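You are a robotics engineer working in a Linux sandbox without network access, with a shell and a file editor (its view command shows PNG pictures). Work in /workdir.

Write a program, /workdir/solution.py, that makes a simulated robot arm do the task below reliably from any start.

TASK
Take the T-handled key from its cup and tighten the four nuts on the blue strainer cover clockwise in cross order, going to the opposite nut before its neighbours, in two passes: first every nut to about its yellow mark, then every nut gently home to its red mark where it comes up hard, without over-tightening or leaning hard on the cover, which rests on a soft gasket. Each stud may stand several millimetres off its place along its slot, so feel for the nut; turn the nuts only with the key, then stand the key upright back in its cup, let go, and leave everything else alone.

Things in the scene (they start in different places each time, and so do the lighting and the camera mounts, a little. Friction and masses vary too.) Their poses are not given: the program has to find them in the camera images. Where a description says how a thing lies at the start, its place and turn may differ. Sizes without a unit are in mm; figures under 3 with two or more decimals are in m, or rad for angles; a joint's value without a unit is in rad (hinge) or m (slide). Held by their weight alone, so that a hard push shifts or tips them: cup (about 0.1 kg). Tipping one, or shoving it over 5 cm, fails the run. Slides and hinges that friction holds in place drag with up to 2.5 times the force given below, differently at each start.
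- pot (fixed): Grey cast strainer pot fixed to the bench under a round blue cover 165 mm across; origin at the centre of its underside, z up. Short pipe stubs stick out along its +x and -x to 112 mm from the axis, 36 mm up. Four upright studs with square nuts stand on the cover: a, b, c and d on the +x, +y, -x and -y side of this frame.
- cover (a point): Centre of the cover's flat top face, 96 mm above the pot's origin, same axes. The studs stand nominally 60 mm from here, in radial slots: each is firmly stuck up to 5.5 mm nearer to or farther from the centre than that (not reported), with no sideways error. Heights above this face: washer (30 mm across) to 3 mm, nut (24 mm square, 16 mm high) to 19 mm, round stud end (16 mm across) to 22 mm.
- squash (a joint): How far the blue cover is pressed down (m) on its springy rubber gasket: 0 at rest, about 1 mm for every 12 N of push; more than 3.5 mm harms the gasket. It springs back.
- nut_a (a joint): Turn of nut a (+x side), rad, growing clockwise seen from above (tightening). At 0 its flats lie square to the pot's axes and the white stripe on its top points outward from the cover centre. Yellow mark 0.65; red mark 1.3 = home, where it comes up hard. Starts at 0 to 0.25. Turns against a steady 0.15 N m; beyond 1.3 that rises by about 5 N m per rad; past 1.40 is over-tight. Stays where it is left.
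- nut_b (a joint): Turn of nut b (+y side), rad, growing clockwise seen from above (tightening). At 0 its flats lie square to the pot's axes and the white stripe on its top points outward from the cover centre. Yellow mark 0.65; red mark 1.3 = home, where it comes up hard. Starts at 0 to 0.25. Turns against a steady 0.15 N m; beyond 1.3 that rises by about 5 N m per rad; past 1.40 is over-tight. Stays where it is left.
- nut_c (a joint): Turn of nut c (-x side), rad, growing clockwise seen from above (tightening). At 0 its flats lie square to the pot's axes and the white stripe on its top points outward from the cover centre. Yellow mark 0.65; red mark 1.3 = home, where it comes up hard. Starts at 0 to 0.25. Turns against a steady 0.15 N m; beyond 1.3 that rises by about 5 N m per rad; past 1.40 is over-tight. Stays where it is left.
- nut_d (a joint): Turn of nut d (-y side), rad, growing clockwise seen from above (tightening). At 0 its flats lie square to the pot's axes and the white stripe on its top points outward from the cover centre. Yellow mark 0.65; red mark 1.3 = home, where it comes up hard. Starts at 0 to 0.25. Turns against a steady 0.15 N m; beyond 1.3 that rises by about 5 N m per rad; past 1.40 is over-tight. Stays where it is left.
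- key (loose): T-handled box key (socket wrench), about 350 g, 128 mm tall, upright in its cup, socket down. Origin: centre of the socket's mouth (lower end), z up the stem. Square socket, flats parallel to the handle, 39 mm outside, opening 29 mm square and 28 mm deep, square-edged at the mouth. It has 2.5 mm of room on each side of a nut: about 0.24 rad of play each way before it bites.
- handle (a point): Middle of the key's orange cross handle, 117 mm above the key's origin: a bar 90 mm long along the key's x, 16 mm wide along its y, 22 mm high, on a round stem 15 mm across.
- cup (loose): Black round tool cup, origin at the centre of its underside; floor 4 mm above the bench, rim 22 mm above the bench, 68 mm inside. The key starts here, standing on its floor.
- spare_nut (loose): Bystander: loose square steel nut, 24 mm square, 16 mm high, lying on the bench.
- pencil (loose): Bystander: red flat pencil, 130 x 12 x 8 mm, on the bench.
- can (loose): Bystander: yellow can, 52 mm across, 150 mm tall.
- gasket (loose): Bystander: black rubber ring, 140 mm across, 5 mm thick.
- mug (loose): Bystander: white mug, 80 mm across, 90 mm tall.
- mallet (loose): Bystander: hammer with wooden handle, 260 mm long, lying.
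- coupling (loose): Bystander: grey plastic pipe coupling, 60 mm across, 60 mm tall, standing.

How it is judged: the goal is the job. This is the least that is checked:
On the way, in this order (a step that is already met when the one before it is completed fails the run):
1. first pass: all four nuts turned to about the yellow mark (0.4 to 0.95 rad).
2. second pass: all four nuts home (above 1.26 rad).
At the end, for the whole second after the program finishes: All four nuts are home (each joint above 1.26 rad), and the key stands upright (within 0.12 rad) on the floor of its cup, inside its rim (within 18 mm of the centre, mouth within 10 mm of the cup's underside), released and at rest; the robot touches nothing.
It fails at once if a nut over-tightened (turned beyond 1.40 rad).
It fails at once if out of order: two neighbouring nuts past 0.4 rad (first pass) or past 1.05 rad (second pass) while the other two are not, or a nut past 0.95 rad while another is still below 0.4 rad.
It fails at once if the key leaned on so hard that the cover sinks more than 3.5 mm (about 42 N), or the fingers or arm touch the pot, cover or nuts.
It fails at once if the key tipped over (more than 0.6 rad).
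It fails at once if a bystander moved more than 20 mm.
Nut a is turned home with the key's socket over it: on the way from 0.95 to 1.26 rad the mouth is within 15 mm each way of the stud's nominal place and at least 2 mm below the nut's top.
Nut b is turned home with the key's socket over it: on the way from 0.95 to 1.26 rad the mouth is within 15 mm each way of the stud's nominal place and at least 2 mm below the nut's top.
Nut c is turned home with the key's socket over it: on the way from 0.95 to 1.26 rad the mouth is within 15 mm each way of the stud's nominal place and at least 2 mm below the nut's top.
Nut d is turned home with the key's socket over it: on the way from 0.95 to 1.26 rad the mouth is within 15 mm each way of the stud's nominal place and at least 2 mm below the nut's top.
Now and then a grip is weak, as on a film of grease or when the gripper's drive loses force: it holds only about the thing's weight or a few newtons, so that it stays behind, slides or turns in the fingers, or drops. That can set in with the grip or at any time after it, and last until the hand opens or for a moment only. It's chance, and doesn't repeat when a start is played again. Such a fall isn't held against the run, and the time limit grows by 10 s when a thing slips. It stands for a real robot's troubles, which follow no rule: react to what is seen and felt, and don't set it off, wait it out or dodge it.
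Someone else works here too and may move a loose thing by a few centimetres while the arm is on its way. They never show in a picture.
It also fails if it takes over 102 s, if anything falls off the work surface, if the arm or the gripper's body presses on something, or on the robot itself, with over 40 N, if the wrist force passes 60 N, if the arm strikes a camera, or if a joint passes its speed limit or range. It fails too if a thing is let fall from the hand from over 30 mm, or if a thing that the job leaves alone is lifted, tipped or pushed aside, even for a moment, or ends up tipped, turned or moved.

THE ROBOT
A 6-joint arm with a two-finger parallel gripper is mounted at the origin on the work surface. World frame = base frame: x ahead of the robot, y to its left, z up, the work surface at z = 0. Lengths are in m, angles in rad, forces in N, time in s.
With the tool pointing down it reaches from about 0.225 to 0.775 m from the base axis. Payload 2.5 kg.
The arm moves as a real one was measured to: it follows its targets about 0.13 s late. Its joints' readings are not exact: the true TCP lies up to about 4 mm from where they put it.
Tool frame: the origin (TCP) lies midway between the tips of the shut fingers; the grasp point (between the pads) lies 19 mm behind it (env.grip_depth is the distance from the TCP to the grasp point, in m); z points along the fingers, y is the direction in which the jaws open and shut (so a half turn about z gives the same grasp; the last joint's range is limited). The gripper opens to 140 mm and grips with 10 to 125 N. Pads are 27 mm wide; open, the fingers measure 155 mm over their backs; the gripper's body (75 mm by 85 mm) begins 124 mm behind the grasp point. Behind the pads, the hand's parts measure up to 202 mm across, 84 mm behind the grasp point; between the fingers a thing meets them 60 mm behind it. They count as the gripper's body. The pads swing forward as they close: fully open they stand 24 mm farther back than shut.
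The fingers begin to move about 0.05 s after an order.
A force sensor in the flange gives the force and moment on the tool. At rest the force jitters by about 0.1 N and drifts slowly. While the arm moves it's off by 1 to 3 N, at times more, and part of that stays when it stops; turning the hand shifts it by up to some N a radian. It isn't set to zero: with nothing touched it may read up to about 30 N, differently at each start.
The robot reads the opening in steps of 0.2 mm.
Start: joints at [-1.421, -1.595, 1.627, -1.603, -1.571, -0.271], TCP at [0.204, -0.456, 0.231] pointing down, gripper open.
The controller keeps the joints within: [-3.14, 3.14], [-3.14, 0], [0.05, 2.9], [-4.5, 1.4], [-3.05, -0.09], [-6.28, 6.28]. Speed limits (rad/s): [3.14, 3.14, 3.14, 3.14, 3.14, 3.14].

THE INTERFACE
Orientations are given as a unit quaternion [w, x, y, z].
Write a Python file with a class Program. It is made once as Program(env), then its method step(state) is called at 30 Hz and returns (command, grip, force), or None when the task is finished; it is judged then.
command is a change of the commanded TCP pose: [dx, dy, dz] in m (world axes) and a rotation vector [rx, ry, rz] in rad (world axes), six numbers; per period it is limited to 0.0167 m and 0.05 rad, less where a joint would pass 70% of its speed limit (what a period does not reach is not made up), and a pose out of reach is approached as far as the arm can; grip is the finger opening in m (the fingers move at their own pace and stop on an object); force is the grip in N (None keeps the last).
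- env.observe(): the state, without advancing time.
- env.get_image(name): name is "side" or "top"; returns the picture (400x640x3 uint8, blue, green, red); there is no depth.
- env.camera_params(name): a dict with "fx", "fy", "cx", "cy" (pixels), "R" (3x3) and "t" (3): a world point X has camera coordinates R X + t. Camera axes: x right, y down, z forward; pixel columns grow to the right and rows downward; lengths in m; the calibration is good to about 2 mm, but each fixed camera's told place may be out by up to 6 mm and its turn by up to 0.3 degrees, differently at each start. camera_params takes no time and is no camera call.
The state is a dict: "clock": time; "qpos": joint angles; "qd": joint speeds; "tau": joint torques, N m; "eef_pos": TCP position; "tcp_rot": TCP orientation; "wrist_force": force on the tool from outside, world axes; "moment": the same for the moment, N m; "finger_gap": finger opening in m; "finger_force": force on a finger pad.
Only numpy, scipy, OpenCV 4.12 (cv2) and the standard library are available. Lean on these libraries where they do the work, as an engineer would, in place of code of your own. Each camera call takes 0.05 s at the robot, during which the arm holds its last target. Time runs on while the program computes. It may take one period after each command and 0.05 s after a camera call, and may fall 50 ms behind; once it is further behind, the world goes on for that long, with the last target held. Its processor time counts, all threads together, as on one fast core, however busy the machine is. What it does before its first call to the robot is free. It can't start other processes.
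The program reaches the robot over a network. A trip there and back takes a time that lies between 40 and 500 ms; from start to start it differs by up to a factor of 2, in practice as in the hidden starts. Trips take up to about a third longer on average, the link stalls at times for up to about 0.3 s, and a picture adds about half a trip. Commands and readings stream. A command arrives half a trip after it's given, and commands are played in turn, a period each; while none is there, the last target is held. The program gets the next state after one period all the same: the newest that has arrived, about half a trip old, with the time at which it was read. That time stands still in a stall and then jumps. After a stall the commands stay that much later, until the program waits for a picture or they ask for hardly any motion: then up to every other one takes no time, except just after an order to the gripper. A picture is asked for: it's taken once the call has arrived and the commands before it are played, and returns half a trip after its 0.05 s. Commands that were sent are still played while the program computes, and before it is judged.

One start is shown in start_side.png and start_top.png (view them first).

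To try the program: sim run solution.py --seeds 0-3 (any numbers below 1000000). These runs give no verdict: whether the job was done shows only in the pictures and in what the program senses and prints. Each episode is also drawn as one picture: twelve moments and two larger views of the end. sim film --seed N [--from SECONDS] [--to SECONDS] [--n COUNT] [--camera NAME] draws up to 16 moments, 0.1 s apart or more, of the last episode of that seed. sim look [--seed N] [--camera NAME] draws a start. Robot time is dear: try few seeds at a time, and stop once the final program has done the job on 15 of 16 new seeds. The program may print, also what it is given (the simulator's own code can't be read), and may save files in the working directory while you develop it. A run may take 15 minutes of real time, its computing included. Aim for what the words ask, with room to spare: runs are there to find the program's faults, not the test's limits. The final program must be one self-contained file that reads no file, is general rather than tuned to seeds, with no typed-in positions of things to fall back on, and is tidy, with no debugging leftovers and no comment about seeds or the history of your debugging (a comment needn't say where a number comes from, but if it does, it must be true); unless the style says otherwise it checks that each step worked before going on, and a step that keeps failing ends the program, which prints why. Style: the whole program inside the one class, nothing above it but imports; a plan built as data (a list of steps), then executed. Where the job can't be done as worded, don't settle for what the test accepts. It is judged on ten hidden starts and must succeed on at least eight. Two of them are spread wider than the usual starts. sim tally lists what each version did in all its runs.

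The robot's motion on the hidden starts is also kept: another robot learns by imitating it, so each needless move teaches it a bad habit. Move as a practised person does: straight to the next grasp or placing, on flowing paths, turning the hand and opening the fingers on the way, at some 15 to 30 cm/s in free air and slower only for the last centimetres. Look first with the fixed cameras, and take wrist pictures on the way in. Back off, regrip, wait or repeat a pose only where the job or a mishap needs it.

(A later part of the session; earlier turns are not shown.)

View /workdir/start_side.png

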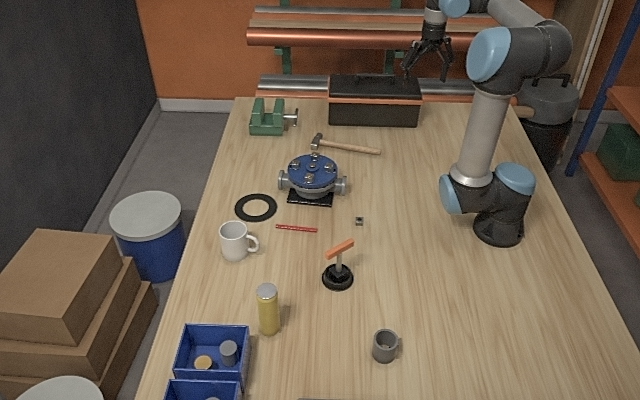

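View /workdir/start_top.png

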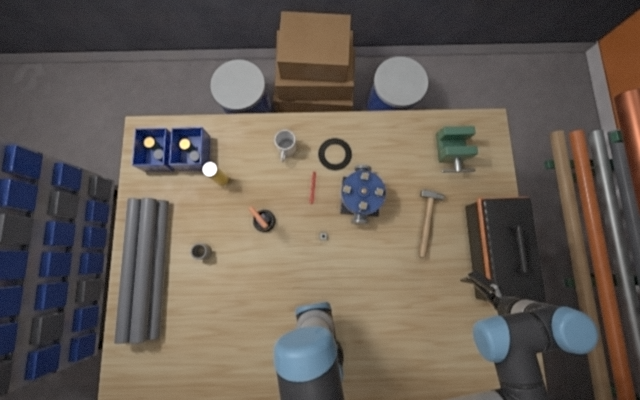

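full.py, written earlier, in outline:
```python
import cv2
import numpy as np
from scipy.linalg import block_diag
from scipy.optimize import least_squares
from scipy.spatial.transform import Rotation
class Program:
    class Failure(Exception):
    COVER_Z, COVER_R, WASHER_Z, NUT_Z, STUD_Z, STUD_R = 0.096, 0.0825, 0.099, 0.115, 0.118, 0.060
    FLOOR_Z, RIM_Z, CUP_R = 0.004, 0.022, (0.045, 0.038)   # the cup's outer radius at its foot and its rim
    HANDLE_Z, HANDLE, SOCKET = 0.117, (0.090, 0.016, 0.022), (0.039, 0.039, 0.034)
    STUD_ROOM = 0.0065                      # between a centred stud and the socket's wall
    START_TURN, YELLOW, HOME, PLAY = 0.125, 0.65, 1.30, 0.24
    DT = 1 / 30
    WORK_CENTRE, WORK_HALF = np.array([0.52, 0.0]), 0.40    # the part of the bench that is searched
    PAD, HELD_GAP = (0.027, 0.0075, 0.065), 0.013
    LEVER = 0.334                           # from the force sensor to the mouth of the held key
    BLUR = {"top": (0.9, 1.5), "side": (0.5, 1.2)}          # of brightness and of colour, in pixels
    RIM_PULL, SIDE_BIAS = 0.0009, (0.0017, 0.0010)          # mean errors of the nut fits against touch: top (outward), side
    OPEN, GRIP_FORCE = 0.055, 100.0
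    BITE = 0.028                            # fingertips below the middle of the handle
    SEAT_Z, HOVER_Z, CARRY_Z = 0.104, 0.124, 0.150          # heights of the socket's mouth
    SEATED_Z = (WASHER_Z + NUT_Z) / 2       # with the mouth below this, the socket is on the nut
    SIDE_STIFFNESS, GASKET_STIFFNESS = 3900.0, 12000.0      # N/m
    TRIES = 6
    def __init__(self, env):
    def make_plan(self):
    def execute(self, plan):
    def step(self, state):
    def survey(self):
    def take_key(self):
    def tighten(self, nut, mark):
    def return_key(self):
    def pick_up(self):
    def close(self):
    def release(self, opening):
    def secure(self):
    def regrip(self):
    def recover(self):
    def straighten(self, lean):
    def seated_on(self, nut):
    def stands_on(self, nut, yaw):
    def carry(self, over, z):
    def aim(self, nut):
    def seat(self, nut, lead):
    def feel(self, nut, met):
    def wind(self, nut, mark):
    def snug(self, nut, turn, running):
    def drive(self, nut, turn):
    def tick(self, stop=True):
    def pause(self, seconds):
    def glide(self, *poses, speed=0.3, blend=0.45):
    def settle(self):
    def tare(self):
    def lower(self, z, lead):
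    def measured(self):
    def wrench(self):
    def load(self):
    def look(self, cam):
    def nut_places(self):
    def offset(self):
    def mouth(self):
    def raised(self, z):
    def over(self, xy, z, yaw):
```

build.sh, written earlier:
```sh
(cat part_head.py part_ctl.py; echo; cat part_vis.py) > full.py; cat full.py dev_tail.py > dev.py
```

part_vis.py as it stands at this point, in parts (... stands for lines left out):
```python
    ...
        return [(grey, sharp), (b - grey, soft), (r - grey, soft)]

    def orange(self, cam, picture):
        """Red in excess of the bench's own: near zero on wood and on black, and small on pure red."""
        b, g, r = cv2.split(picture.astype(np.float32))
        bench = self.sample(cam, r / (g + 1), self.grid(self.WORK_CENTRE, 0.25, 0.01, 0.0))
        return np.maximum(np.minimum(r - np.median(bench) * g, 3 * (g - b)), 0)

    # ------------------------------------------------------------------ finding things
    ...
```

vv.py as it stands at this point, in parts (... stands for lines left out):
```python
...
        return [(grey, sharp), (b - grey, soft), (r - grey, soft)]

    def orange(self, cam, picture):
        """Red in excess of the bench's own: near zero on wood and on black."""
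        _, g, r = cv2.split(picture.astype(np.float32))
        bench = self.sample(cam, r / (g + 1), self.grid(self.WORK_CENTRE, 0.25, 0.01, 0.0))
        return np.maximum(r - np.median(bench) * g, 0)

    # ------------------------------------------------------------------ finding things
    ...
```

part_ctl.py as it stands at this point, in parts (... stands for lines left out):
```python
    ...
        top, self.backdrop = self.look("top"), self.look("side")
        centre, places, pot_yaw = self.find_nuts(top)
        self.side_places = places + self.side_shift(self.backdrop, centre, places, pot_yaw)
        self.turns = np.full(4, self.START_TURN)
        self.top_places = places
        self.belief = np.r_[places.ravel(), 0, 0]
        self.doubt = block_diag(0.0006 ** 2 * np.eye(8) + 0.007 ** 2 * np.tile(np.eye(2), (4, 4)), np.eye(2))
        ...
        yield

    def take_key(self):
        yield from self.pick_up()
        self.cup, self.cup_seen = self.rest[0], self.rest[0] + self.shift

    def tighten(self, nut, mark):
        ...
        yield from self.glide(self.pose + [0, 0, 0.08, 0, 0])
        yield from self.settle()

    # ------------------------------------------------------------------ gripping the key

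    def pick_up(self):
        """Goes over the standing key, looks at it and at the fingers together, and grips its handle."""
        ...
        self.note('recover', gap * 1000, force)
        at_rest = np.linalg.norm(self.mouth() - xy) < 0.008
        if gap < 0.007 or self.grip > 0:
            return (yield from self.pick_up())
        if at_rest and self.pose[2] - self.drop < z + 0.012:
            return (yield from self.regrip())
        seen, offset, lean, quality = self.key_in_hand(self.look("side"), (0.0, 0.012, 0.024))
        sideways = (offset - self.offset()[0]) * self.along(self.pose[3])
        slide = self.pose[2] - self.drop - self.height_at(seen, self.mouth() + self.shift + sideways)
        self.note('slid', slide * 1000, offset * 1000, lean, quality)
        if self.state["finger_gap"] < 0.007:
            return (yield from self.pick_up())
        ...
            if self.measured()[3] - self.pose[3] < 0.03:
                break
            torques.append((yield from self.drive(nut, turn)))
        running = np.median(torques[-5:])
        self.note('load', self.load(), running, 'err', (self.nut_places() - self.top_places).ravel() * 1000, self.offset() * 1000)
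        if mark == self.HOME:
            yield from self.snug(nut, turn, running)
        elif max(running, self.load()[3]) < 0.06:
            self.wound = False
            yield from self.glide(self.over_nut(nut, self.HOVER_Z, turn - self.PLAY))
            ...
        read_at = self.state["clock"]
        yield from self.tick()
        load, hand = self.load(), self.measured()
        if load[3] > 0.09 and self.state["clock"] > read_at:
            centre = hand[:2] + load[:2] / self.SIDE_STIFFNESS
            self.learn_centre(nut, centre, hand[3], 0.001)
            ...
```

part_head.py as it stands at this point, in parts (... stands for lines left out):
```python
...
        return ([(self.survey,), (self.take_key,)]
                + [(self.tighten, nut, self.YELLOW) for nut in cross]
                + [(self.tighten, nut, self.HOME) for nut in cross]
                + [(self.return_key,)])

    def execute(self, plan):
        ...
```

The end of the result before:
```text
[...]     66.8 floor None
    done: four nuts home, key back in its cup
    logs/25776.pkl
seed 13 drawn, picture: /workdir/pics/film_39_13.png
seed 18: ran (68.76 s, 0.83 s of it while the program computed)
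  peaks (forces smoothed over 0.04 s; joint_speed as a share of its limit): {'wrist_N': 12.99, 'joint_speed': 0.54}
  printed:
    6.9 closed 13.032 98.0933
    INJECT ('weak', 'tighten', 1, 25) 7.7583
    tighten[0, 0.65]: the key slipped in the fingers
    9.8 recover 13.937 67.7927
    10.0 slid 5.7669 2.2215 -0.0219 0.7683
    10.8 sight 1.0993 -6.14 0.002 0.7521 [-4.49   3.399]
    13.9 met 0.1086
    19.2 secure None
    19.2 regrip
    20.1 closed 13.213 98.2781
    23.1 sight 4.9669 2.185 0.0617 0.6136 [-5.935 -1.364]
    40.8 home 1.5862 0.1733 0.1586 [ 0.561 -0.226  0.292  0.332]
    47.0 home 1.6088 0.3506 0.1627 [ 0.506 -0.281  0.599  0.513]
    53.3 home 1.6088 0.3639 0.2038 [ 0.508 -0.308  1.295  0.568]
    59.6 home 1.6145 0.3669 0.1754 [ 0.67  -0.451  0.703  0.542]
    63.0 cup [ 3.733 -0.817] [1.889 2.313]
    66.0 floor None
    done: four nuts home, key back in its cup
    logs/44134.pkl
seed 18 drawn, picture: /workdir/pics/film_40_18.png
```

```bash
cd /workdir; cat > g8.py <<'E'
from full import *
import pickle,glob
np.set_printoptions(precision=1,suppress=True,linewidth=220)
v=Program.__new__(Program)
for f in sorted(glob.glob('logs/*.pkl')):
    L,P,v.cams,V=pickle.load(open(f,'rb'));v.backdrop=P[1][1]
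    for c,im,st,pose,tag in P[3:]:
        if tag not in('recover','return'): continue
        v.pose=pose;v.drop=.089;v.belief=np.zeros(10);v.shift=V['shift']
        seen,off,l,q=v.key_in_hand(im,(0,.012,.024))
        print(f[5:10],tag,'%.1f'%st['clock'],'yaw %.2f'%pose[3],'in-image slide %.1f'%((pose[2]-.089-seen[2])*1000),'q %.2f'%q,'final drop %.1f'%(V['drop']*1000-89))
E
python3 g8.py
```

```text
12656 return 58.8 yaw -1.22 in-image slide 14.5 q 0.81 final drop 0.0
18267 recover 41.4 yaw -1.68 in-image slide 14.1 q 0.11 final drop 0.0
18267 return 66.4 yaw -1.69 in-image slide 16.1 q 0.73 final drop 0.0
18355 recover 55.9 yaw -1.32 in-image slide 28.0 q 0.23 final drop 0.0
18355 return 59.5 yaw -1.41 in-image slide 8.3 q 0.81 final drop 0.0
25776 recover 8.4 yaw -2.36 in-image slide 13.1 q 0.83 final drop 12.6
25776 return 63.6 yaw -3.65 in-image slide 14.0 q 0.83 final drop 12.6
28830 return 61.9 yaw -1.45 in-image slide 10.6 q 0.62 final drop 0.0
32293 return 54.7 yaw -1.24 in-image slide 3.4 q 0.69 final drop 0.0
32829 return 56.3 yaw -1.62 in-image slide 35.3 q 0.78 final drop 0.0
33710 recover 15.3 yaw -0.18 in-image slide 23.6 q 0.89 final drop 0.0
33710 return 62.6 yaw -1.50 in-image slide 21.7 q 0.61 final drop 0.0
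37903 recover 52.5 yaw -3.57 in-image slide 7.9 q 0.87 final drop 7.2
37903 return 53.3 yaw -3.57 in-image slide 8.8 q 0.86 final drop 7.2
41694 recover 18.4 yaw -0.45 in-image slide -0.2 q 0.67 final drop 0.0
41694 return 61.5 yaw -1.74 in-image slide 11.6 q 0.62 final drop 0.0
44134 recover 10.0 yaw -0.33 in-image slide 0.8 q 0.77 final drop 0.0
44134 return 63.0 yaw -1.65 in-image slide 19.2 q 0.52 final drop 0.0
46921 recover 17.4 yaw -1.03 in-image slide 25.4 q 0.37 final drop 0.0
46921 recover 22.5 yaw -0.44 in-image slide 1.7 q 0.73 final drop 0.0
46921 recover 22.9 yaw -0.44 in-image slide 2.2 q 0.73 final drop 0.0
46921 return 57.5 yaw -1.75 in-image slide 6.2 q 0.72 final drop 0.0
54369 recover 40.3 yaw -0.34 in-image slide 10.4 q 0.79 final drop 0.0
54369 return 54.2 yaw -1.12 in-image slide 12.4 q 0.82 final drop 0.0
56096 recover 9.9 yaw 0.61 in-image slide -2.7 q 0.08 final drop 0.0
56096 return 59.3 yaw -1.56 in-image slide 17.0 q 0.83 final drop 0.0
69004 return 60.2 yaw -0.98 in-image slide 2.8 q 0.77 final drop 0.0
70213 return 56.0 yaw -0.40 in-image slide -0.9 q 0.72 final drop 0.0
71290 return 52.1 yaw -1.09 in-image slide 3.7 q 0.69 final drop 0.0
73745 return 51.6 yaw -0.36 in-image slide -0.0 q 0.75 final drop 0.0
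73745 return 53.7 yaw -0.21 in-image slide 0.2 q 0.77 final drop 0.0
80672 return 57.3 yaw -1.59 in-image slide 1.2 q 0.62 final drop 0.0
```

```bash
cd /workdir; python3 - <<'E'
def rep(a,b):
    global s
    assert s.count(a)==1,(s.count(a),a); s=s.replace(a,b)
s=open('part_vis.py').read()
rep('''near zero on wood and on black, and small on pure red."""
        b, g, r = cv2''','''near zero on wood and on black."""
        _, g, r = cv2''')
rep("np.maximum(np.minimum(r - np.median(bench) * g, 3 * (g - b)), 0)","np.maximum(r - np.median(bench) * g, 0)")
open('part_vis.py','w').write(s)
s=open('part_ctl.py').read()
rep('''        sideways = (offset - self.offset()[0]) * self.along(self.pose[3])
        slide = self.pose[2] - self.drop - self.height_at(seen, self.mouth() + self.shift + sideways)
''','''        if abs(np.cos(self.pose[3])) < 0.55:                # seen end on, only the height can be told
            seen[2], offset, lean = self.height_at(seen, self.mouth() + self.shift), self.offset()[0], 0.0
        slide = self.pose[2] - self.drop - seen[2]
''')
rep('''        yield from self.pick_up()
        self.cup,''','''        """Grips the key in its cup, and notes where the cup is."""
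        if not self.hold:
            yield from self.pick_up()
        self.cup,''')
rep("        self.turns = np.full(4, self.START_TURN)\n","        self.turns, self.drags = np.full(4, self.START_TURN), np.zeros(4)\n")
rep("        running = np.median(torques[-5:])\n","        self.drags[nut] = max(self.drags[nut], np.median(torques[-5:]))\n")
rep("self.note('load', self.load(), running,","self.note('load', self.load(), self.drags[nut],")
rep("self.snug(nut, turn, running)","self.snug(nut, turn)")
rep("elif max(running, self.load()[3]) < 0.06:","elif self.turns[nut] < mark - 0.12:")
a=s.index("    def snug");b=s.index("    def drive")
s=s[:a]+'''    def snug(self, nut, turn):
        """Creeps on until the nut comes up hard, and makes sure that the rise in torque stays."""
        least = self.HOME + self.PLAY - 0.01
        most = least + 0.07 + 0.2 * self.drags[nut]         # the grip twists a little under the drag
        firm = 0
        for _ in range(150):
            rise = (yield from self.drive(nut, turn)) - self.drags[nut]
            firm = firm + 1 if rise > 0.06 and turn >= least else 0
            if firm >= 6:
                self.note('home', turn, self.drags[nut], rise, self.load())
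                return
            if not firm and self.measured()[3] - self.pose[3] < 0.03:
                turn = min(turn + 0.085 * self.DT, most)
        raise self.Failure("the nut does not come up hard")

'''+s[b:]
rep("load[3] > 0.09 and","load[3] > 0.08 and")
rep('''    # ------------------------------------------------------------------ gripping the key
''','''    def check_key(self):
        """Makes sure that the key was left standing in the cup."""
        seen = self.find_handle("side", self.look("side"), self.cup_seen, 0.032, self.FLOOR_Z + self.HANDLE_Z)
        self.note('check', seen and (seen[0] - self.cup_seen) * 1000)
        if seen is None or np.linalg.norm(seen[0] - self.cup_seen) > 0.02:
            raise self.Failure("the key is not seen standing in its cup")
        yield

    # ------------------------------------------------------------------ gripping the key
''')
open('part_ctl.py','w').write(s)
s=open('part_head.py').read()
rep("[(self.return_key,)])","[(self.return_key,), (self.check_key,)])")
open('part_head.py','w').write(s)
E
cat >> build.sh <<'E'
grep -vE "self\.note\(|self\.top_places =" full.py > solution.py
E
sh build.sh; cat solution.py | head -c 29000; awk 'length>120{print FILENAME":"NR}' solution.py
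```

```bash
cd /workdir; tail -c +28500 solution.py
```

```text
import cv2
import numpy as np
from scipy.linalg import block_diag
from scipy.optimize import least_squares
from scipy.spatial.transform import Rotation


class Program:
    """Tightens the four nuts of the strainer cover with the T-handled key, crosswise, in two passes.

    The cameras find the key and the nuts; touch refines their places. Each step of the plan is a
    generator that edits the commanded pose and yields once per control period.
    """

    class Failure(Exception):
        """A step did not work."""

    # The things, in m and rad.
    COVER_Z, COVER_R, WASHER_Z, NUT_Z, STUD_Z, STUD_R = 0.096, 0.0825, 0.099, 0.115, 0.118, 0.060
    FLOOR_Z, RIM_Z, CUP_R = 0.004, 0.022, (0.045, 0.038)   # the cup's outer radius at its foot and its rim
    HANDLE_Z, HANDLE, SOCKET = 0.117, (0.090, 0.016, 0.022), (0.039, 0.039, 0.034)
    STUD_ROOM = 0.0065                      # between a centred stud and the socket's wall
    START_TURN, YELLOW, HOME, PLAY = 0.125, 0.65, 1.30, 0.24

    # The robot and its cameras.
    DT = 1 / 30
    WORK_CENTRE, WORK_HALF = np.array([0.52, 0.0]), 0.40    # the part of the bench that is searched
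    PAD, HELD_GAP = (0.027, 0.0075, 0.065), 0.013
    LEVER = 0.334                           # from the force sensor to the mouth of the held key
    BLUR = {"top": (0.9, 1.5), "side": (0.5, 1.2)}          # of brightness and of colour, in pixels
    RIM_PULL, SIDE_BIAS = 0.0009, (0.0017, 0.0010)          # mean errors of the nut fits against touch: top (outward), side

    # How the job is done.
    OPEN, GRIP_FORCE = 0.055, 100.0
    BITE = 0.028                            # fingertips below the middle of the handle
    SEAT_Z, HOVER_Z, CARRY_Z = 0.104, 0.124, 0.150          # heights of the socket's mouth
    SEATED_Z = (WASHER_Z + NUT_Z) / 2       # with the mouth below this, the socket is on the nut
    SIDE_STIFFNESS, GASKET_STIFFNESS = 3900.0, 12000.0      # N/m
    TRIES = 6

    def __init__(self, env):
        self.env = env
        self.cams = {name: env.camera_params(name) for name in ("top", "side")}
        self.state = env.observe()
        self.pose = np.zeros(5)             # commanded x, y, z, turn about the vertical, tilt about the jaws' axis
        self.pose = self.measured()
        self.grip = self.state["finger_gap"]
        self.drop = self.HANDLE_Z - self.BITE               # of the mouth below the fingertips
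        self.tilt = 0.0                     # of the hand, for the key to hang upright
        self.hold = None                    # finger gap and force of the present grip
        self.slipped = False                # the grip has changed and the key has not been looked at since
        self.shifted = False                # the key has slid, so its height is only roughly known
        self.sighted = False                # the key has been seen over a nut since it was last gripped
        self.wound = False                  # the socket still bears on the nut it has turned
        self.rest = None                    # where the key last stood: place, height of the mouth, turn
        self.free_readings = []             # the hand's turn and the torque read with nothing touched
        self.script = self.execute(self.make_plan())

    def make_plan(self):
        cross = (0, 2, 1, 3)
        return ([(self.survey,), (self.take_key,)]
                + [(self.tighten, nut, self.YELLOW) for nut in cross]
                + [(self.tighten, nut, self.HOME) for nut in cross]
                + [(self.return_key,), (self.check_key,)])

    def execute(self, plan):
        """Runs the steps in turn. A step that fails is tried again, after seeing to the key if it slipped."""
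        for action, *arguments in plan:
            for _ in range(self.TRIES):
                try:
                    if self.slipped:
                        yield from self.recover()
                    yield from action(*arguments)
                    break
                except self.Failure as failure:
                    print(f"{action.__name__}{arguments or ''}: {failure}")
            else:
                print("stopped: this step keeps failing")
                return
        print("done: four nuts home, key back in its cup")

    def step(self, state):
        self.state = state
        before = self.pose.copy()
        if next(self.script, "finished") == "finished":
            return None
        turn = Rotation.from_euler("yz", self.pose[:2:-1]) * Rotation.from_euler("yz", before[:2:-1]).inv()
        return np.r_[self.pose[:3] - before[:3], turn.as_rotvec()], self.grip, self.GRIP_FORCE

    # ------------------------------------------------------------------ the plan's steps

    def survey(self):
        """Finds the nuts and the key with both cameras."""
        top, self.backdrop = self.look("top"), self.look("side")
        centre, places, pot_yaw = self.find_nuts(top)
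        self.side_places = places + self.side_shift(self.backdrop, centre, places, pot_yaw)
        self.turns, self.drags = np.full(4, self.START_TURN), np.zeros(4)
        self.belief = np.r_[places.ravel(), 0, 0]
        self.doubt = block_diag(0.0006 ** 2 * np.eye(8) + 0.007 ** 2 * np.tile(np.eye(2), (4, 4)), np.eye(2))
        near, handle_z = self.find_key(top, self.backdrop), self.FLOOR_Z + self.HANDLE_Z
        above = self.find_handle("top", top, near, 0.012, handle_z)
        aside = self.find_handle("side", self.backdrop, near, 0.032, handle_z)
        if above is None or aside is None:
            raise self.Failure("the key is not in sight")
        yaw = self.nearest(above[1], self.pose[3] + 0.3, np.pi)
        self.rest, self.first_seen = (above[0], self.FLOOR_Z, yaw), aside[0]
        # The hand's turn for a nut at zero; it shows the side camera the handle from its long side.
        self.zero_yaw = self.nearest(self.nearest(pot_yaw, 0.4, np.pi / 2), yaw + 0.6, np.pi)
        yield

    def take_key(self):
        """Grips the key in its cup, and notes where the cup is."""
        if not self.hold:
            yield from self.pick_up()
        self.cup, self.cup_seen = self.rest[0], self.rest[0] + self.shift

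    def tighten(self, nut, mark):
        """Carries the key to a nut, puts the socket over it and turns it to the mark."""
        if not self.seated_on(nut):
            yield from self.carry(lambda z: self.over_nut(nut, z, self.turns[nut]), self.HOVER_Z)
            if not self.sighted:
                yield from self.aim(nut)
            yield from self.tare()
            yield from self.seat(nut, 0.003 if self.shifted else 0.0035 if mark == self.YELLOW else 0.0045)
        self.stands_on(nut, self.pose[3])
        if self.shifted:
            yield from self.secure()
        yield from self.wind(nut, mark)

    def return_key(self):
        """Stands the key on the floor of its cup, wherever that is now, and lets go."""
        yaw = self.rest[2]
        yield from self.carry(lambda z: self.over(self.cup, z, yaw), 0.11)
        yield from self.pause(0.1)
        side = self.look("side")
        seen = self.find_cup(side, self.cup_seen)
        if seen is None:
            raise self.Failure("the cup is not in sight")
        mouth = self.at_height(self.key_in_hand(side, [0.0])[0], self.pose[2] - self.drop)
        self.cup, self.cup_seen = self.cup + seen - mouth, seen
        above = self.RIM_Z + 0.004 + 0.006 * self.shifted
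        yield from self.glide(self.over(self.cup, 0.06, yaw), self.over(self.cup, above, yaw), blend=0.9)
        for nudge in ((0, 0), (0, -0.006), (0, 0.006), (0.006, 0), (-0.006, 0)):
            yield from self.glide(self.raised(above), self.over(self.cup + nudge, above, yaw))
            yield from self.tare()
            self.rest = (self.cup + nudge, self.FLOOR_Z, yaw)
            met = yield from self.lower(self.FLOOR_Z - 0.008 * self.shifted, 0.002 if self.shifted else 0.003)
            if met is None or met < (self.FLOOR_Z + self.RIM_Z) / 2:
                break
        else:
            raise self.Failure("the key keeps meeting the cup's rim")
        yield from self.release(self.OPEN)
        yield from self.glide(self.pose + [0, 0, 0.08, 0, 0])
        yield from self.settle()

    def check_key(self):
        """Makes sure that the key was left standing in the cup."""
        seen = self.find_handle("side", self.look("side"), self.cup_seen, 0.032, self.FLOOR_Z + self.HANDLE_Z)
        if seen is None or np.linalg.norm(seen[0] - self.cup_seen) > 0.02:
            raise self.Failure("the key is not seen standing in its cup")
        yield

    # ------------------------------------------------------------------ gripping the key

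    def pick_up(self):
        """Goes over the standing key, looks at it and at the fingers together, and grips its handle."""
        xy, z, yaw = self.rest
        handle_z = z + self.HANDLE_Z
        self.hold, self.grip = None, self.OPEN
        height = max(self.pose[2], handle_z + 0.06)
        yield from self.glide(np.r_[self.pose[:2], height, self.pose[3:]], np.r_[xy, height, yaw, 0],
                              np.r_[xy, handle_z + 0.06, yaw, 0], blend=0.8)
        yield from self.pause(0.1)
        side = self.look("side")
        self.shift, quality = self.hand_shift(side, self.pose[:3], yaw, self.OPEN)
        seen = self.find_handle("side", side, xy + self.shift, 0.072, handle_z)
        if seen is None:
            raise self.Failure("the key is not standing where it was")
        if z > self.RIM_Z:                  # on a nut, whose place is known by touch
            yaw = self.nearest(seen[1], yaw, np.pi)
        elif np.linalg.norm(seen[0] - self.first_seen) > 0.008:     # moved since the survey
            xy, yaw = seen[0] - self.shift, self.nearest(seen[1], yaw, np.pi)
        else:
            xy = xy + (seen[0] - self.shift - xy) * (0.95, 0.8)
        self.rest = (xy, z, yaw)
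        yield from self.glide(np.r_[xy, handle_z + 0.035, yaw, 0], np.r_[xy, handle_z - self.BITE, yaw, 0],
                              speed=0.2, blend=0.7)
        yield from self.close()

    def close(self):
        """Shuts the fingers on the handle of the standing key and checks the grip."""
        yield from self.pause(0.1)
        self.grip, self.slipped = 0.0, True
        for _ in range(36):
            yield from self.tick()
            if self.state["finger_force"] > 0.8 * self.GRIP_FORCE:
                break
        yield from self.pause(0.1)
        gap, force = self.state["finger_gap"], self.state["finger_force"]
        if not 0.009 < gap < 0.019 or force < 0.6 * self.GRIP_FORCE:
            raise self.Failure(f"no firm grip on the handle ({1000 * gap:.0f} mm, {force:.0f} N)")
        self.hold, self.slipped, self.shifted, self.sighted = (gap, force), False, False, False
        self.drop, self.tilt = self.pose[2] - self.rest[1], 0.0
        self.forget_offset(np.zeros(2))

    def release(self, opening):
        self.hold, self.grip = None, opening
        for _ in range(45):
            yield from self.tick()
            if self.state["finger_gap"] > 0.028:
                return
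        raise self.Failure("the fingers do not open")

    def secure(self):
        """After a slip, with the socket on a nut: finds the key's height on the washer, and regrips if need be."""
        met = yield from self.lower(self.WASHER_Z - 0.008, 0.0025)
        if met is not None:
            self.drop, self.shifted = self.drop + met - self.WASHER_Z, False
        if met is None or self.drop > self.HANDLE_Z - self.BITE / 2 or self.hold[1] < 0.7 * self.GRIP_FORCE:
            yield from self.regrip()

    def regrip(self):
        """Takes a fresh grip on the key where it stands."""
        xy, z, yaw = self.rest
        yield from self.release(0.04)
        yield from self.glide(np.r_[xy, z + self.HANDLE_Z - self.BITE, yaw, 0])
        yield from self.close()

    def recover(self):
        """Finds out what became of the key after a slip, and takes it again or allows for how it now hangs."""
        self.hold = None
        yield from self.settle()
        xy, z, _ = self.rest
        gap, force = self.state["finger_gap"], self.state["finger_force"]
        at_rest = np.linalg.norm(self.mouth() - xy) < 0.008
        if gap < 0.007 or self.grip > 0:
            return (yield from self.pick_up())
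        if at_rest and self.pose[2] - self.drop < z + 0.012:
            return (yield from self.regrip())
        seen, offset, lean, quality = self.key_in_hand(self.look("side"), (0.0, 0.012, 0.024))
        if abs(np.cos(self.pose[3])) < 0.55:                # seen end on, only the height can be told
            seen[2], offset, lean = self.height_at(seen, self.mouth() + self.shift), self.offset()[0], 0.0
        slide = self.pose[2] - self.drop - seen[2]
        if self.state["finger_gap"] < 0.007:
            return (yield from self.pick_up())
        if at_rest and self.pose[2] - self.drop - slide < z + 0.012:
            return (yield from self.regrip())
        self.drop += slide
        self.forget_offset([offset, self.offset()[1]])
        self.straighten(lean)
        self.hold, self.slipped, self.shifted = (self.state["finger_gap"], self.state["finger_force"]), False, True

    def straighten(self, lean):
        """Tilts the hand from now on to make up for a key that leans between the pads."""
        if abs(lean) > 0.045:
            self.tilt -= lean
            self.belief[8] += lean * self.drop

    # ------------------------------------------------------------------ working on a nut

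    def seated_on(self, nut):
        aside = np.linalg.norm(self.mouth() - self.nut_places()[nut])
        return self.pose[2] - self.drop < self.SEATED_Z and aside < 0.01

    def stands_on(self, nut, yaw):
        """Notes where the key would be left if it slipped. Let go, it tips a little off the washer."""
        self.rest = (self.nut_places()[nut].copy(), self.WASHER_Z - 0.0015, yaw)

    def carry(self, over, z):
        """Eases the socket off whatever it is on, lifts the key clear and takes it to over(z)."""
        if np.linalg.norm(over(z)[:2] - self.pose[:2]) < 0.01:
            return (yield from self.glide(over(z + 0.01 * self.shifted)))
        eased = self.pose.copy()
        if self.wound:
            eased, self.wound = self.over(self.rest[0], self.SEAT_Z, self.rest[2]), False
        raised = np.r_[eased[:2], max(eased[2], self.CARRY_Z + self.drop), eased[3:]]
        yield from self.glide(eased, raised, over(self.CARRY_Z), over(z + 0.01 * self.shifted))

    def aim(self, nut):
        """Lines the socket up with the nut as the side camera sees the two."""
        yield from self.pause(0.1)
        seen, offset, lean, quality = self.key_in_hand(self.look("side"), [0.0])
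        mouth = self.at_height(seen, self.pose[2] - self.drop)
        if quality > 0.5:
            self.learn(np.eye(10)[8:9], [offset], [0.002])
            self.learn_centre(nut, self.pose[:2] + self.side_places[nut] - mouth, self.pose[3], (0.0012, 0.002))
            self.shift = mouth - self.mouth()
            self.straighten(lean)
        self.sighted = True
        yield from self.glide(self.over_nut(nut, self.pose[2] - self.drop, self.turns[nut]))

    def seat(self, nut, lead):
        """Lowers the socket over the nut, feeling for it if the rim lands on the nut or on the stud."""
        detours = [(0, 1), (0, -1), (1, 0), (-1, 0), (1, 1), (-1, -1), (1, -1), (-1, 1)]
        twists = [0.0, 0.1, -0.1, -0.25]
        while twists and detours:
            met = yield from self.lower(self.SEAT_Z - 0.004 * self.shifted, lead)
            if met is None or met < self.SEATED_Z:
                if np.linalg.norm(self.mouth() - self.nut_places()[nut]) > 0.003:
                    self.learn_centre(nut, self.pose[:2], self.pose[3], 0.001)
                return
            if not self.shifted and abs(met - self.STUD_Z) < 0.0014:
                self.doubt = 3 * self.doubt
                place = self.nut_places()[nut] + 0.008 * np.array(detours.pop(0))
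                yield from self.glide(self.raised(met + 0.003), self.over(place, met + 0.003, self.pose[3]))
            elif (self.shifted or met < self.STUD_Z) and (yield from self.feel(nut, met)):
                yield from self.glide(self.over_nut(nut, met + 0.0018, self.turns[nut] + twists.pop(0)))
            else:
                self.slipped = True
                raise self.Failure("the socket is not where it was thought to be")
            yield from self.tare()
        raise self.Failure("the socket does not go over the nut")

    def feel(self, nut, met):
        """Just above the nut, touches the stud's end with two walls of the socket. False if it is not inside."""
        centre = self.raised(met + 0.0018)
        for axis in (0, 1):
            yield from self.glide(centre)
            yield from self.tare()
            way = self.along(centre[3] + axis * np.pi / 2)
            while self.load()[:2] @ way > -0.4:
                if (self.measured() - centre)[:2] @ way > 2.2 * self.STUD_ROOM:
                    return False
                if (self.pose - self.measured())[:2] @ way < 0.0035:
                    self.pose[:2] += way * 0.014 * self.DT
                yield from self.tick()
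            if self.shifted:                # a loose key gives way, so the last place counts, not the first
                yield from self.pause(0.35)
            wall = ((self.measured() - centre)[:2] + self.load()[:2] / self.SIDE_STIFFNESS) @ way
            centre[:2] += way * (wall - self.STUD_ROOM)
        if self.shifted:
            self.forget_offset(self.offset())
        self.learn_centre(nut, centre[:2], centre[3], 0.0004)
        return True

    def wind(self, nut, mark):
        """Turns the nut to the yellow mark by angle, or home by the rise in torque."""
        start = self.zero_yaw - self.pose[3]
        yield from self.glide(self.over_nut(nut, self.SEAT_Z, start))
        turn = mark + self.PLAY - (0.07 if mark == self.HOME else 0.0)
        count = max(round(abs(turn - start) * np.pi / 2 / 1.1 / self.DT), 6)
        torques = []
        self.wound = True
        for share in (1 - np.cos(np.linspace(0, np.pi, count + 1)[1:])) / 2:
            torques.append((yield from self.drive(nut, start + share * (turn - start))))
        for _ in range(30):
            if self.measured()[3] - self.pose[3] < 0.03:
                break
            torques.append((yield from self.drive(nut, turn)))
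        self.drags[nut] = max(self.drags[nut], np.median(torques[-5:]))
        if mark == self.HOME:
            yield from self.snug(nut, turn)
        elif self.turns[nut] < mark - 0.12:
            self.wound = False
            yield from self.glide(self.over_nut(nut, self.HOVER_Z, turn - self.PLAY))
            raise self.Failure("the key turns without the nut's drag")
        self.turns[nut] = mark
        self.stands_on(nut, self.pose[3] + 0.17)

    def snug(self, nut, turn):
        """Creeps on until the nut comes up hard, and makes sure that the rise in torque stays."""
        least = self.HOME + self.PLAY - 0.01
        most = least + 0.07 + 0.2 * self.drags[nut]         # the grip twists a little under the drag
        firm = 0
        for _ in range(150):
            rise = (yield from self.drive(nut, turn)) - self.drags[nut]
            firm = firm + 1 if rise > 0.06 and turn >= least else 0
            if firm >= 6:
                return
            if not firm and self.measured()[3] - self.pose[3] < 0.03:
                turn = min(turn + 0.085 * self.DT, most)
        raise self.Failure("the nut does not come up hard")

    def drive(self, nut, turn):
        """One period of turning. While the socket bites, its sideways load shows where the nut's axis is."""
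        self.pose = self.over_nut(nut, self.SEAT_Z, turn)
        read_at = self.state["clock"]
        yield from self.tick()
        load, hand = self.load(), self.measured()
        if load[3] > 0.08 and self.state["clock"] > read_at:
            centre = hand[:2] + load[:2] / self.SIDE_STIFFNESS
            self.learn_centre(nut, centre, hand[3], 0.001)
            self.turns[nut] = max(self.turns[nut], self.zero_yaw - hand[3] - self.PLAY)
        self.stands_on(nut, self.pose[3] + 0.1)
        return load[3]

    # ------------------------------------------------------------------ motion

    def tick(self, stop=True):
        """Lets one period pass, notes the torque read in free air, and watches the grip."""
        yield
        hand = self.measured()
        if hand[2] - self.drop > self.STUD_Z + 0.004:
            self.free_readings.append((hand[3], self.state["moment"][2]))
        if self.hold:
            gap, force = self.hold
            if abs(self.state["finger_gap"] - gap) > 0.0005 or self.state["finger_force"] < 0.7 * force:
                self.slipped = True
            if self.slipped and stop:
                raise self.Failure("the key slipped in the fingers")

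    def pause(self, seconds):
        for _ in range(round(seconds / self.DT)):
            yield from self.tick()

    def glide(self, *poses, speed=0.3, blend=0.45):
        """One flowing move through the poses: each leg sets in while the one before is fading out.

        If the key slips, the legs under way are finished, but the hand goes no lower.
        """
        start = self.pose.copy()
        legs = np.diff([start, *poses], axis=0)
        legs = legs[np.abs(legs).max(1) > 1e-5]
        if not len(legs):
            return
        length, angle = np.linalg.norm(legs[:, :3], axis=1), np.linalg.norm(legs[:, 3:], axis=1)
        times = np.max([np.pi / 2 * length / speed, np.pi / 2 * angle / 1.35, 2.0 * np.sqrt(length),
                        0.8 * np.sqrt(angle), np.full(len(legs), 0.1)], 0)
        begins = np.r_[0, np.cumsum(times[:-1] - blend * np.minimum(times[:-1], times[1:]))]
        t = 0.0
        while t < np.max(begins + times):
            t += self.DT
            pose = start + (1 - np.cos(np.pi * np.clip((t - begins) / times, 0, 1))) / 2 @ legs
            if self.hold and self.slipped:
                pose[2] = max(pose[2], self.pose[2])
                begun = begins < t
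                legs, times, begins = legs[begun], times[begun], begins[begun]
            self.pose = pose
            yield from self.tick(stop=t >= np.max(begins + times))

    def settle(self):
        """Waits for the arm to catch up with its target."""
        for _ in range(24):
            lag = self.measured() - self.pose
            if np.linalg.norm(lag[:3]) < 0.0015 and abs(lag[3]) < 0.015:
                return
            yield from self.tick()

    def tare(self):
        """Zeroes the force sensor at rest in free air, and fits the drift of its torque with the hand's turn."""
        yield from self.settle()
        yaw, torque = np.transpose(self.free_readings)
        basis = np.c_[np.cos(yaw), np.sin(yaw)]
        basis -= basis.mean(0)
        self.drift = np.linalg.solve(basis.T @ basis + 0.003 * np.eye(2), basis.T @ torque)
        readings = []
        for _ in range(3):
            yield from self.tick()
            readings.append(self.wrench())
        self.zero = np.mean(readings, 0)

    def lower(self, z, lead):
        """Lowers the mouth to z, never more than lead ahead of the arm. Returns the height of a contact, or None."""
        goal = z + self.drop
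        for _ in range(240):
            now, push = self.measured()[2], self.load()[2]
            if push > 4:
                if self.shifted:            # a loose key gives way, so the last height counts, not the first
                    yield from self.pause(0.35)
                    now, push = self.measured()[2], self.load()[2]
                self.pose[2] = now
                return now + push / self.GASKET_STIFFNESS - self.drop
            if now < goal + 0.002 and self.pose[2] <= goal:
                return None
            self.pose[2] = min(self.pose[2], max(goal, now - lead, self.pose[2] - 8 * lead * self.DT))
            yield from self.tick()
        raise self.Failure("the arm does not follow downwards")

    # ------------------------------------------------------------------ sensing and estimates

    def measured(self):
        """The hand's pose as read, in the form of self.pose."""
        x = Rotation.from_quat(self.state["tcp_rot"], scalar_first=True).apply([1, 0, 0])
        yaw = self.nearest(np.arctan2(x[1], x[0]), self.pose[3], 2 * np.pi)
        return np.r_[self.state["eef_pos"], yaw, -np.arcsin(x[2])]

    def wrench(self):
        """Force at the mouth in x and y (from the moment, which is steadier), upward force, and torque."""
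        mx, my, mz = self.state["moment"]
        torque = mz - self.drift @ self.along(self.measured()[3])
        return np.array([-my / self.LEVER, mx / self.LEVER, self.state["wrist_force"][2], torque])

    def load(self):
        return self.wrench() - self.zero

    def look(self, cam):
        picture = self.env.get_image(cam)
        self.state = self.env.observe()
        return picture

    def nut_places(self):
        return self.belief[:8].reshape(4, 2)

    def offset(self):
        """Of the mouth from the hand's axis, along and across the handle."""
        return self.belief[8:]

    def mouth(self):
        return self.pose[:2] + self.turned(self.pose[3]) @ self.offset()

    def raised(self, z):
        """The present pose with the mouth at height z."""
        return np.r_[self.pose[:2], z + self.drop, self.pose[3:]]

    def over(self, xy, z, yaw):
        """The hand's pose that puts the mouth at xy and z with the key upright."""
        return np.r_[xy - self.turned(yaw) @ self.offset(), z + self.drop, yaw, self.tilt]

    def over_nut(self, nut, z, turn):
        return self.over(self.nut_places()[nut], z, self.zero_yaw - turn)

    def learn(self, rows, values, sigma):
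        """Kalman update of the belief, which holds the four nuts' places and the mouth's offset."""
        gain = self.doubt @ rows.T @ np.linalg.inv(rows @ self.doubt @ rows.T + np.diag(np.square(sigma)))
        self.belief = self.belief + gain @ (values - rows @ self.belief)
        self.doubt = self.doubt - gain @ rows @ self.doubt

    def learn_centre(self, nut, hand_xy, yaw, sigma):
        """The socket is centred on this nut when the hand is at hand_xy."""
        self.learn(np.c_[np.eye(8)[2 * nut:2 * nut + 2], -self.turned(yaw)], hand_xy, np.broadcast_to(sigma, 2))

    def forget_offset(self, guess):
        self.belief[8:] = guess
        self.doubt = block_diag(self.doubt[:8, :8], np.diag([0.003, 0.0025]) ** 2)

    # ------------------------------------------------------------------ geometry

    @staticmethod
    def along(angle):
        return np.array([np.cos(angle), np.sin(angle)])

    @staticmethod
    def turned(angle):
        return np.array([[np.cos(angle), -np.sin(angle)], [np.sin(angle), np.cos(angle)]])

    @staticmethod
    def nearest(angle, reference, period):
        """The equivalent of angle (modulo period) that is closest to reference."""
        return reference + (angle - reference + period / 2) % period - period / 2

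    @staticmethod
    def box(origin, yaw, size, centre=(0, 0, 0), pitch=0.0):
        """Corners of a box in a frame at origin; the last four are its top face."""
        signs = np.array([[x, y, z] for z in (-.5, .5) for x in (-.5, .5) for y in (-.5, .5)])
        return origin + Rotation.from_euler("yz", [pitch, yaw]).apply(signs * size + centre)

    @staticmethod
    def drum(xy, radius, *heights):
        a = np.linspace(0, 2 * np.pi, 20, endpoint=False)
        ring = xy[:2] + radius * np.c_[np.cos(a), np.sin(a)]
        return np.vstack([np.c_[ring, np.full(len(a), z)] for z in heights])

    @staticmethod
    def grid(xy, half, step, z):
        a = np.arange(-half, half + step / 2, step)
        x, y = np.meshgrid(xy[0] + a, xy[1] + a)
        return np.stack([x, y, np.full_like(x, z)], -1)

    def fingers(self, tcp, yaw, gap, tilt=0.0):
        """Backing, pad and the pad's visible face of each finger; the far finger (from the side camera) first."""
        width, thick, length = self.PAD
        back = 0.003 + 0.024 * (gap / 0.14) ** 2
        toward = np.sign(self.along(yaw + np.pi / 2) @ (self.eye("side") - tcp)[:2])
        result = []
        for side in (-toward, toward):
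            middle = side * (gap + thick) / 2
            backing = self.box(tcp, yaw, (width, 2 * thick, 0.026), (0, middle + side * thick / 2, back + 0.052), tilt)
            pad = self.box(tcp, yaw, self.PAD, (0, middle, back + length / 2), tilt)
            face = self.box(tcp, yaw, (width, 1e-4, length), (0, middle + toward * thick / 2, back + length / 2), tilt)
            result.append([backing, pad, face])
        return result

    # ------------------------------------------------------------------ image tools

    def eye(self, cam):
        return -self.cams[cam]["R"].T @ self.cams[cam]["solution.py:31
solution.py:703
```

```text
.026), (0, middle + side * thick / 2, back + 0.052), tilt)
            pad = self.box(tcp, yaw, self.PAD, (0, middle, back + length / 2), tilt)
            face = self.box(tcp, yaw, (width, 1e-4, length), (0, middle + toward * thick / 2, back + length / 2), tilt)
            result.append([backing, pad, face])
        return result

    # ------------------------------------------------------------------ image tools

    def eye(self, cam):
        return -self.cams[cam]["R"].T @ self.cams[cam]["t"]

    def at_height(self, point, z):
        """Place at height z on the side camera's ray through the point."""
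        ray = point - self.eye("side")
        return (point + ray * (z - point[2]) / ray[2])[:2]

    def height_at(self, point, xy):
        """Height of the side camera's ray through the point, where it passes closest over xy."""
        ray = point - self.eye("side")
        return point[2] + ray[2] * ((xy - point[:2]) @ ray[:2]) / (ray[:2] @ ray[:2])

    def project(self, cam, points):
        c = self.cams[cam]
        p = points @ c["R"].T + c["t"]
        return p[..., :2] / p[..., 2:] * [c["fx"], c["fy"]] + [c["cx"], c["cy"]]

    def sample(self, cam, image, points):
        return cv2.remap(image, self.project(cam, points).astype(np.float32), None, cv2.INTER_LINEAR)

    def window(self, cam, points, margin):
        """Image slices round the points, and the pixel coordinates in them."""
        uv = self.project(cam, points)
        u0, v0 = np.clip(uv.min(0) - margin, 0, (630, 390)).astype(int)
        u1, v1 = np.clip(uv.max(0) + margin + 1, 10, (640, 400)).astype(int)
        return np.s_[v0:v1, u0:u1], np.dstack(np.meshgrid(np.arange(u0, u1), np.arange(v0, v1))).astype(float)

    def inset(self, cam, solid, pixels):
        """How far (in pixels) each pixel lies inside the outline of a convex solid."""
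        uv = self.project(cam, solid)
        hull = uv[cv2.convexHull(uv.astype(np.float32), returnPoints=False)[:, 0]]
        normals = (np.roll(hull, -1, 0) - hull) @ [[0, 1], [-1, 0]]
        normals /= np.linalg.norm(normals, axis=1, keepdims=True)
        return (np.tensordot(normals, pixels, (1, 2)) - (hull * normals).sum(1)[:, None, None]).min(0)

    def fit(self, cam, channels, solids, spread, margin=4, keep=None, backdrop=None):
        """Render and compare: the parameters for which solids(p) best explain the picture.

        solids(p) lists convex solids from back to front, each of one unknown colour. channels are
        (image, blur) pairs, spread is the prior width of p about zero, keep(pixels) selects the pixels
        that count and backdrop shows the scene without the solids. Also returns the share explained.
        """
        spread = np.array(spread)
        area, pixels = self.window(cam, np.vstack(solids(0 * spread)), margin)
        use = keep(pixels) if keep else np.ones(pixels.shape[:2], bool)
        if use.sum() < 30:
            return 0 * spread, 0.0
        behind = [b[area] for b, _ in backdrop] if backdrop else [1.0] * len(channels)

        def misfit(shapes):
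            layers = [np.ones(use.shape)]
            for solid in shapes:
                cover = np.clip(0.5 + self.inset(cam, solid, pixels), 0, 1)
                layers = [layer * (1 - cover) for layer in layers] + [cover]
            errors = []
            for (image, blur), back in zip(channels, behind):
                soft = [cv2.GaussianBlur(layer, (0, 0), blur) for layer in layers]
                basis = np.stack([(soft[0] * back)[use]] + [layer[use] for layer in soft[1:]], 1)
                seen = image[area][use]
                colours = np.linalg.solve(basis.T @ basis + 1e-3 * np.eye(len(soft)), basis.T @ seen)
                errors.append(basis @ colours - seen)
            return np.concatenate(errors)

        best = least_squares(lambda p: np.r_[misfit(solids(p * spread)), 6 * p], 0 * spread,
                             loss="soft_l1", f_scale=8, ftol=1e-3, max_nfev=25)
        return best.x * spread, 1 - np.sum(best.fun ** 2) / np.sum(misfit([]) ** 2)

    def colours(self, cam, picture):
        """Brightness and two colour differences, each with the blur it has in this camera."""
        b, g, r = cv2.split(picture.astype(np.float32))
        grey = 0.114 * b + 0.587 * g + 0.299 * r
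        sharp, soft = self.BLUR[cam]
        return [(grey, sharp), (b - grey, soft), (r - grey, soft)]

    def orange(self, cam, picture):
        """Red in excess of the bench's own: near zero on wood and on black."""
        _, g, r = cv2.split(picture.astype(np.float32))
        bench = self.sample(cam, r / (g + 1), self.grid(self.WORK_CENTRE, 0.25, 0.01, 0.0))
        return np.maximum(r - np.median(bench) * g, 0)

    # ------------------------------------------------------------------ finding things

    def find_cover(self, cam, picture, near, reach):
        """Rough centre of the cover: a blue disc of the right size."""
        places = self.grid(near, reach + 0.1, 0.004, self.COVER_Z - 0.008)
        radius = np.linalg.norm(self.grid((0, 0), 0.1, 0.004, 0.0), axis=2)
        disc = radius < self.COVER_R
        kernel = np.where(disc, 1.0, -1.0 * (radius < 0.1)) / disc.sum()
        b, _, r = cv2.split(picture.astype(np.float32))
        blue = np.maximum(self.sample(cam, (b - r) / (b + r + 20), places), 0)
        blue = np.minimum(blue / max(0.4 * np.percentile(blue, 99), 0.03), 1)
        score = cv2.matchTemplate(blue.astype(np.float32), kernel.astype(np.float32), cv2.TM_CCORR)
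        if score.max() < 0.4:
            raise self.Failure(f"the {cam} camera does not see the blue cover")
        return places[25:-25, 25:-25].reshape(-1, 3)[score.argmax(), :2]

    def not_blue(self, cam, picture, centre):
        """Red in excess of the cover's own: near zero on the cover, in light and in shadow."""
        b, _, r = cv2.split(picture.astype(np.float32))
        ratio = np.median(self.sample(cam, r / (b + 1), self.grid(centre, 0.05, 0.004, self.COVER_Z)))
        return [(r - ratio * b, 1.3)]

    def nut_solids(self, xy, pot_yaw):
        nut = self.box(np.r_[xy, self.NUT_Z - 0.009], pot_yaw - self.START_TURN, (0.024, 0.024, 0.018))
        return [nut, nut[4:]]

    def find_nuts(self, top):
        """Centre of the cover, places of the four nuts, and the turn of the pot."""
        rough = self.find_cover("top", top, self.WORK_CENTRE, self.WORK_HALF)
        channels = self.not_blue("top", top, rough)
        a, r = np.meshgrid(np.linspace(0, 2 * np.pi, 72, endpoint=False), np.linspace(0.052, 0.068, 5))
        ring = np.stack([rough[0] + r * np.cos(a), rough[1] + r * np.sin(a), np.full_like(a, self.NUT_Z)], -1)
        yaw = np.angle(np.sum(self.sample("top", channels[0][0], ring) * np.exp(4j * a))) / 4
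        outward = np.array([self.along(yaw + i * np.pi / 2) for i in range(4)])

        def whole(p):
            nuts = [self.nut_solids(rough + p + self.STUD_R * way, yaw)[0] for way in outward]
            return [self.drum(rough + p, self.COVER_R, self.COVER_Z - 0.006, self.COVER_Z)] + nuts

        centre = rough + self.fit("top", channels, whole, (0.004, 0.004), 2)[0]
        cover = self.drum(centre, self.COVER_R, self.COVER_Z)
        places = centre + self.STUD_R * outward
        for place in places:
            def keep(pixels):
                nut = self.drum(place, 0.026, self.NUT_Z - 0.005)
                return (self.inset("top", cover, pixels) > -3) & (self.inset("top", nut, pixels) > 0)

            place += self.fit("top", channels, lambda p: [cover, *self.nut_solids(place + p, yaw)], (0.005, 0.005), 2, keep)[0]
        a, b, c, d = (complex(*place) for place in places)
        return centre, places - self.RIM_PULL * outward, np.angle((a - c) - 1j * (b - d))

    def side_shift(self, side, centre, places, yaw):
        """Where the side camera sees the nuts, relative to where the top camera does."""
        def solids(p):
            return [solid for place in places for solid in self.nut_solids(place + shift + p, yaw)]

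        def on_cover(pixels):
            return self.inset("side", self.drum(centre + shift, self.COVER_R, self.COVER_Z), pixels) > 1.5

        shift = self.find_cover("side", side, centre, 0.032) - centre
        for _ in range(2):
            shift = shift + self.fit("side", self.colours("side", side)[1:], solids, (0.004, 0.004), keep=on_cover)[0]
        return shift - self.SIDE_BIAS

    def handle_scores(self, cam, picture, near, reach, z):
        """Match of the handle's outline over a grid of places, and the best turn at each."""
        b, g, r = cv2.split(picture.astype(np.float32))
        share = self.orange(cam, picture) / (r + 40)
        likely = np.clip(share / 0.15, 0, 1) * np.clip((g - b) / (np.abs(r - g) + 1) / 0.25, 0, 1)
        places = self.grid(near, reach + 0.072, 0.004, z)
        flat = self.sample(cam, likely.astype(np.float32), places)
        pixels = self.project(cam, self.grid(near, 0.072, 0.004, z))
        yaws = np.linspace(0, np.pi, 18, endpoint=False)
        scores = []
        for yaw in yaws:
            depth = self.inset(cam, self.box(np.r_[near[:2], z], yaw, self.HANDLE), pixels)
            kernel = np.where(depth > 0, 1.0, -0.3 * (depth > -4)) / np.sum(depth > 0)
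            scores.append(cv2.matchTemplate(flat, kernel.astype(np.float32), cv2.TM_CCORR))
        return places[18:-18, 18:-18], np.max(scores, 0), yaws[np.argmax(scores, 0)]

    def find_handle(self, cam, picture, near, reach, z):
        """Place and turn of the handle of the standing key, or None."""
        places, scores, yaws = self.handle_scores(cam, picture, near, reach, z)
        if scores.max() < 0.35:
            return None
        place, yaw = places.reshape(-1, 3)[scores.argmax()], yaws.flat[scores.argmax()]
        orange = self.orange(cam, picture)
        peak = self.sample(cam, orange, self.grid(place, 0.008, 0.004, z)).max()
        outline = 2 * np.clip(orange, 0.3 * peak, 0.7 * peak)       # drops the shading, and wooden shafts behind it
        p, _ = self.fit(cam, [(outline, self.BLUR[cam][0] + 0.3)],
                        lambda p: [self.box(place + [p[0], p[1], 0], yaw + p[2], self.HANDLE)], (0.01, 0.01, 0.3))
        return place[:2] + p[:2], yaw + p[2]

    def find_key(self, top, side):
        """Rough place of the key: where both cameras see a handle at the height of the handle."""
        (places, above, _), (_, aside, _) = (
            self.handle_scores(cam, picture, self.WORK_CENTRE, self.WORK_HALF, self.FLOOR_Z + self.HANDLE_Z)
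            for cam, picture in (("top", top), ("side", side)))
        score = np.maximum(above, 0) * np.maximum(cv2.dilate(aside, np.ones((11, 11))), 0)
        return places.reshape(-1, 3)[score.argmax(), :2]

    def hand_shift(self, side, tcp, yaw, gap):
        """Where the side camera sees the open fingers, relative to where the joints put them."""
        def pads(shift):
            return [finger[1] for finger in self.fingers(tcp + [*shift, 0], yaw, gap)]

        channels, backdrop = self.colours("side", side), self.colours("side", self.backdrop)
        area, pixels = self.window("side", np.vstack(pads((0, 0))), 12)
        grey, empty = channels[0][0][area], backdrop[0][0][area]
        hand_like = np.abs(grey - empty) - np.abs(grey - np.percentile(grey, 8))

        def evidence(shift):
            depth = np.maximum(*(self.inset("side", pad, pixels) for pad in pads(shift)))
            return np.sum(hand_like * np.clip(0.5 + depth, 0, 1) * (pixels[..., 1] > top_row))

        def near_tips(pixels):
            tips = [np.vstack([pad[:4], pad[:4] + [0, 0, 0.015]]) for pad in pads(rough)]
            return np.maximum(*(self.inset("side", tip, pixels) for tip in tips)) > -4

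        top_row = self.project("side", tcp + [0, 0, 0.05])[1]
        rough = max(self.grid((0, 0), 0.021, 0.003, 0.0)[..., :2].reshape(-1, 2), key=evidence)
        p, quality = self.fit("side", channels, lambda p: sum(self.fingers(tcp + [*(rough + p), 0], yaw, gap), []),
                              (0.005, 0.005), keep=near_tips, backdrop=backdrop)
        return rough + p, quality

    def key_in_hand(self, side, slides):
        """Fit of the fingers and the key in them, started from the best of the given slides down the pads.

        Returns the mouth's place as the side camera sees it, its offset along the handle, the key's
        lean in the plane of its handle, and the share of the picture explained.
        """
        tcp, (yaw, tilt) = self.pose[:3], self.pose[3:]

        def frames(p, slide):
            hand = tcp + [*(self.shift + p[:2]), 0]
            handle = hand + [*(self.offset()[0] + p[2]) * self.along(yaw), self.HANDLE_Z - self.drop - slide - p[3]]
            return hand, handle, self.box(handle, yaw, self.SOCKET, (0, 0, self.SOCKET[2] / 2 - self.HANDLE_Z), p[4])

        def solids(p, slide):
            hand, handle, socket = frames(p, slide)
            neck = self.box(handle, 0.0, (0.015, 0.008, 0.001), (0, 0, -0.011))[:4]
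            stem = np.vstack([neck, neck - neck.mean(0) + socket[4:].mean(0)])
            far, near = self.fingers(hand, yaw, self.HELD_GAP, tilt)
            return [socket, socket[4:], stem, *far[:2], self.box(handle, yaw, self.HANDLE, pitch=p[4]), *near[:2]]

        channels, backdrop = self.colours("side", side), self.colours("side", self.backdrop)
        top_row = self.project("side", tcp + [*self.shift, 0.055])[1]
        (p, quality), slide = max(
            ((self.fit("side", channels, lambda p: solids(p, slide), (0.004, 0.004, 0.005, 0.008, 0.08), 6,
                       lambda pixels: pixels[..., 1] > top_row, backdrop), slide) for slide in slides),
            key=lambda result: result[0][1])
        hand, _, socket = frames(p, slide)
        mouth = socket[:4].mean(0)
        return mouth, (mouth - hand)[:2] @ self.along(yaw), p[4], quality

    def find_cup(self, side, near):
        """Where the side camera sees the empty cup, or None. The pot or the held key may hide part of it."""
        def clear(pixels):
            pot = self.drum(self.nut_places().mean(0) + self.shift, self.COVER_R + 0.008, 0.03, self.COVER_Z)
            socket = self.drum(self.mouth() + self.shift, 0.03, self.pose[2] - self.drop, self.pose[2])
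            return np.maximum(self.inset("side", pot, pixels), self.inset("side", socket, pixels)) < -1

        def cup(xy):
            return np.vstack([self.drum(xy, self.CUP_R[0], 0.0), self.drum(xy, self.CUP_R[1], self.RIM_Z)])

        red = side[..., 2].astype(np.float32)
        area, pixels = self.window("side", self.drum(near, 0.13, 0.0, self.RIM_Z), 0)
        wood = np.percentile(red[area][clear(pixels)], 70)
        dark = np.clip((0.6 - red / wood) * 6, -1, 1)
        dark[area] *= clear(pixels)
        places = self.grid(near, 0.12, 0.002, self.RIM_Z / 2)
        depth = self.inset("side", cup(near), self.project("side", self.grid(near, 0.06, 0.002, self.RIM_Z / 2)))
        kernel = np.where(depth > 0, 1.0, -1.0 * (depth > -3)) / np.sum(depth > 0)
        score = cv2.matchTemplate(self.sample("side", dark, places), kernel.astype(np.float32), cv2.TM_CCORR)
        if score.max() < 0.25:
            return None
        rough = places[30:-30, 30:-30].reshape(-1, 3)[score.argmax(), :2]
        p, _ = self.fit("side", [(red, 0.6)], lambda p: [cup(rough + p)], (0.004, 0.004), 3, clear)
        return rough + p
```

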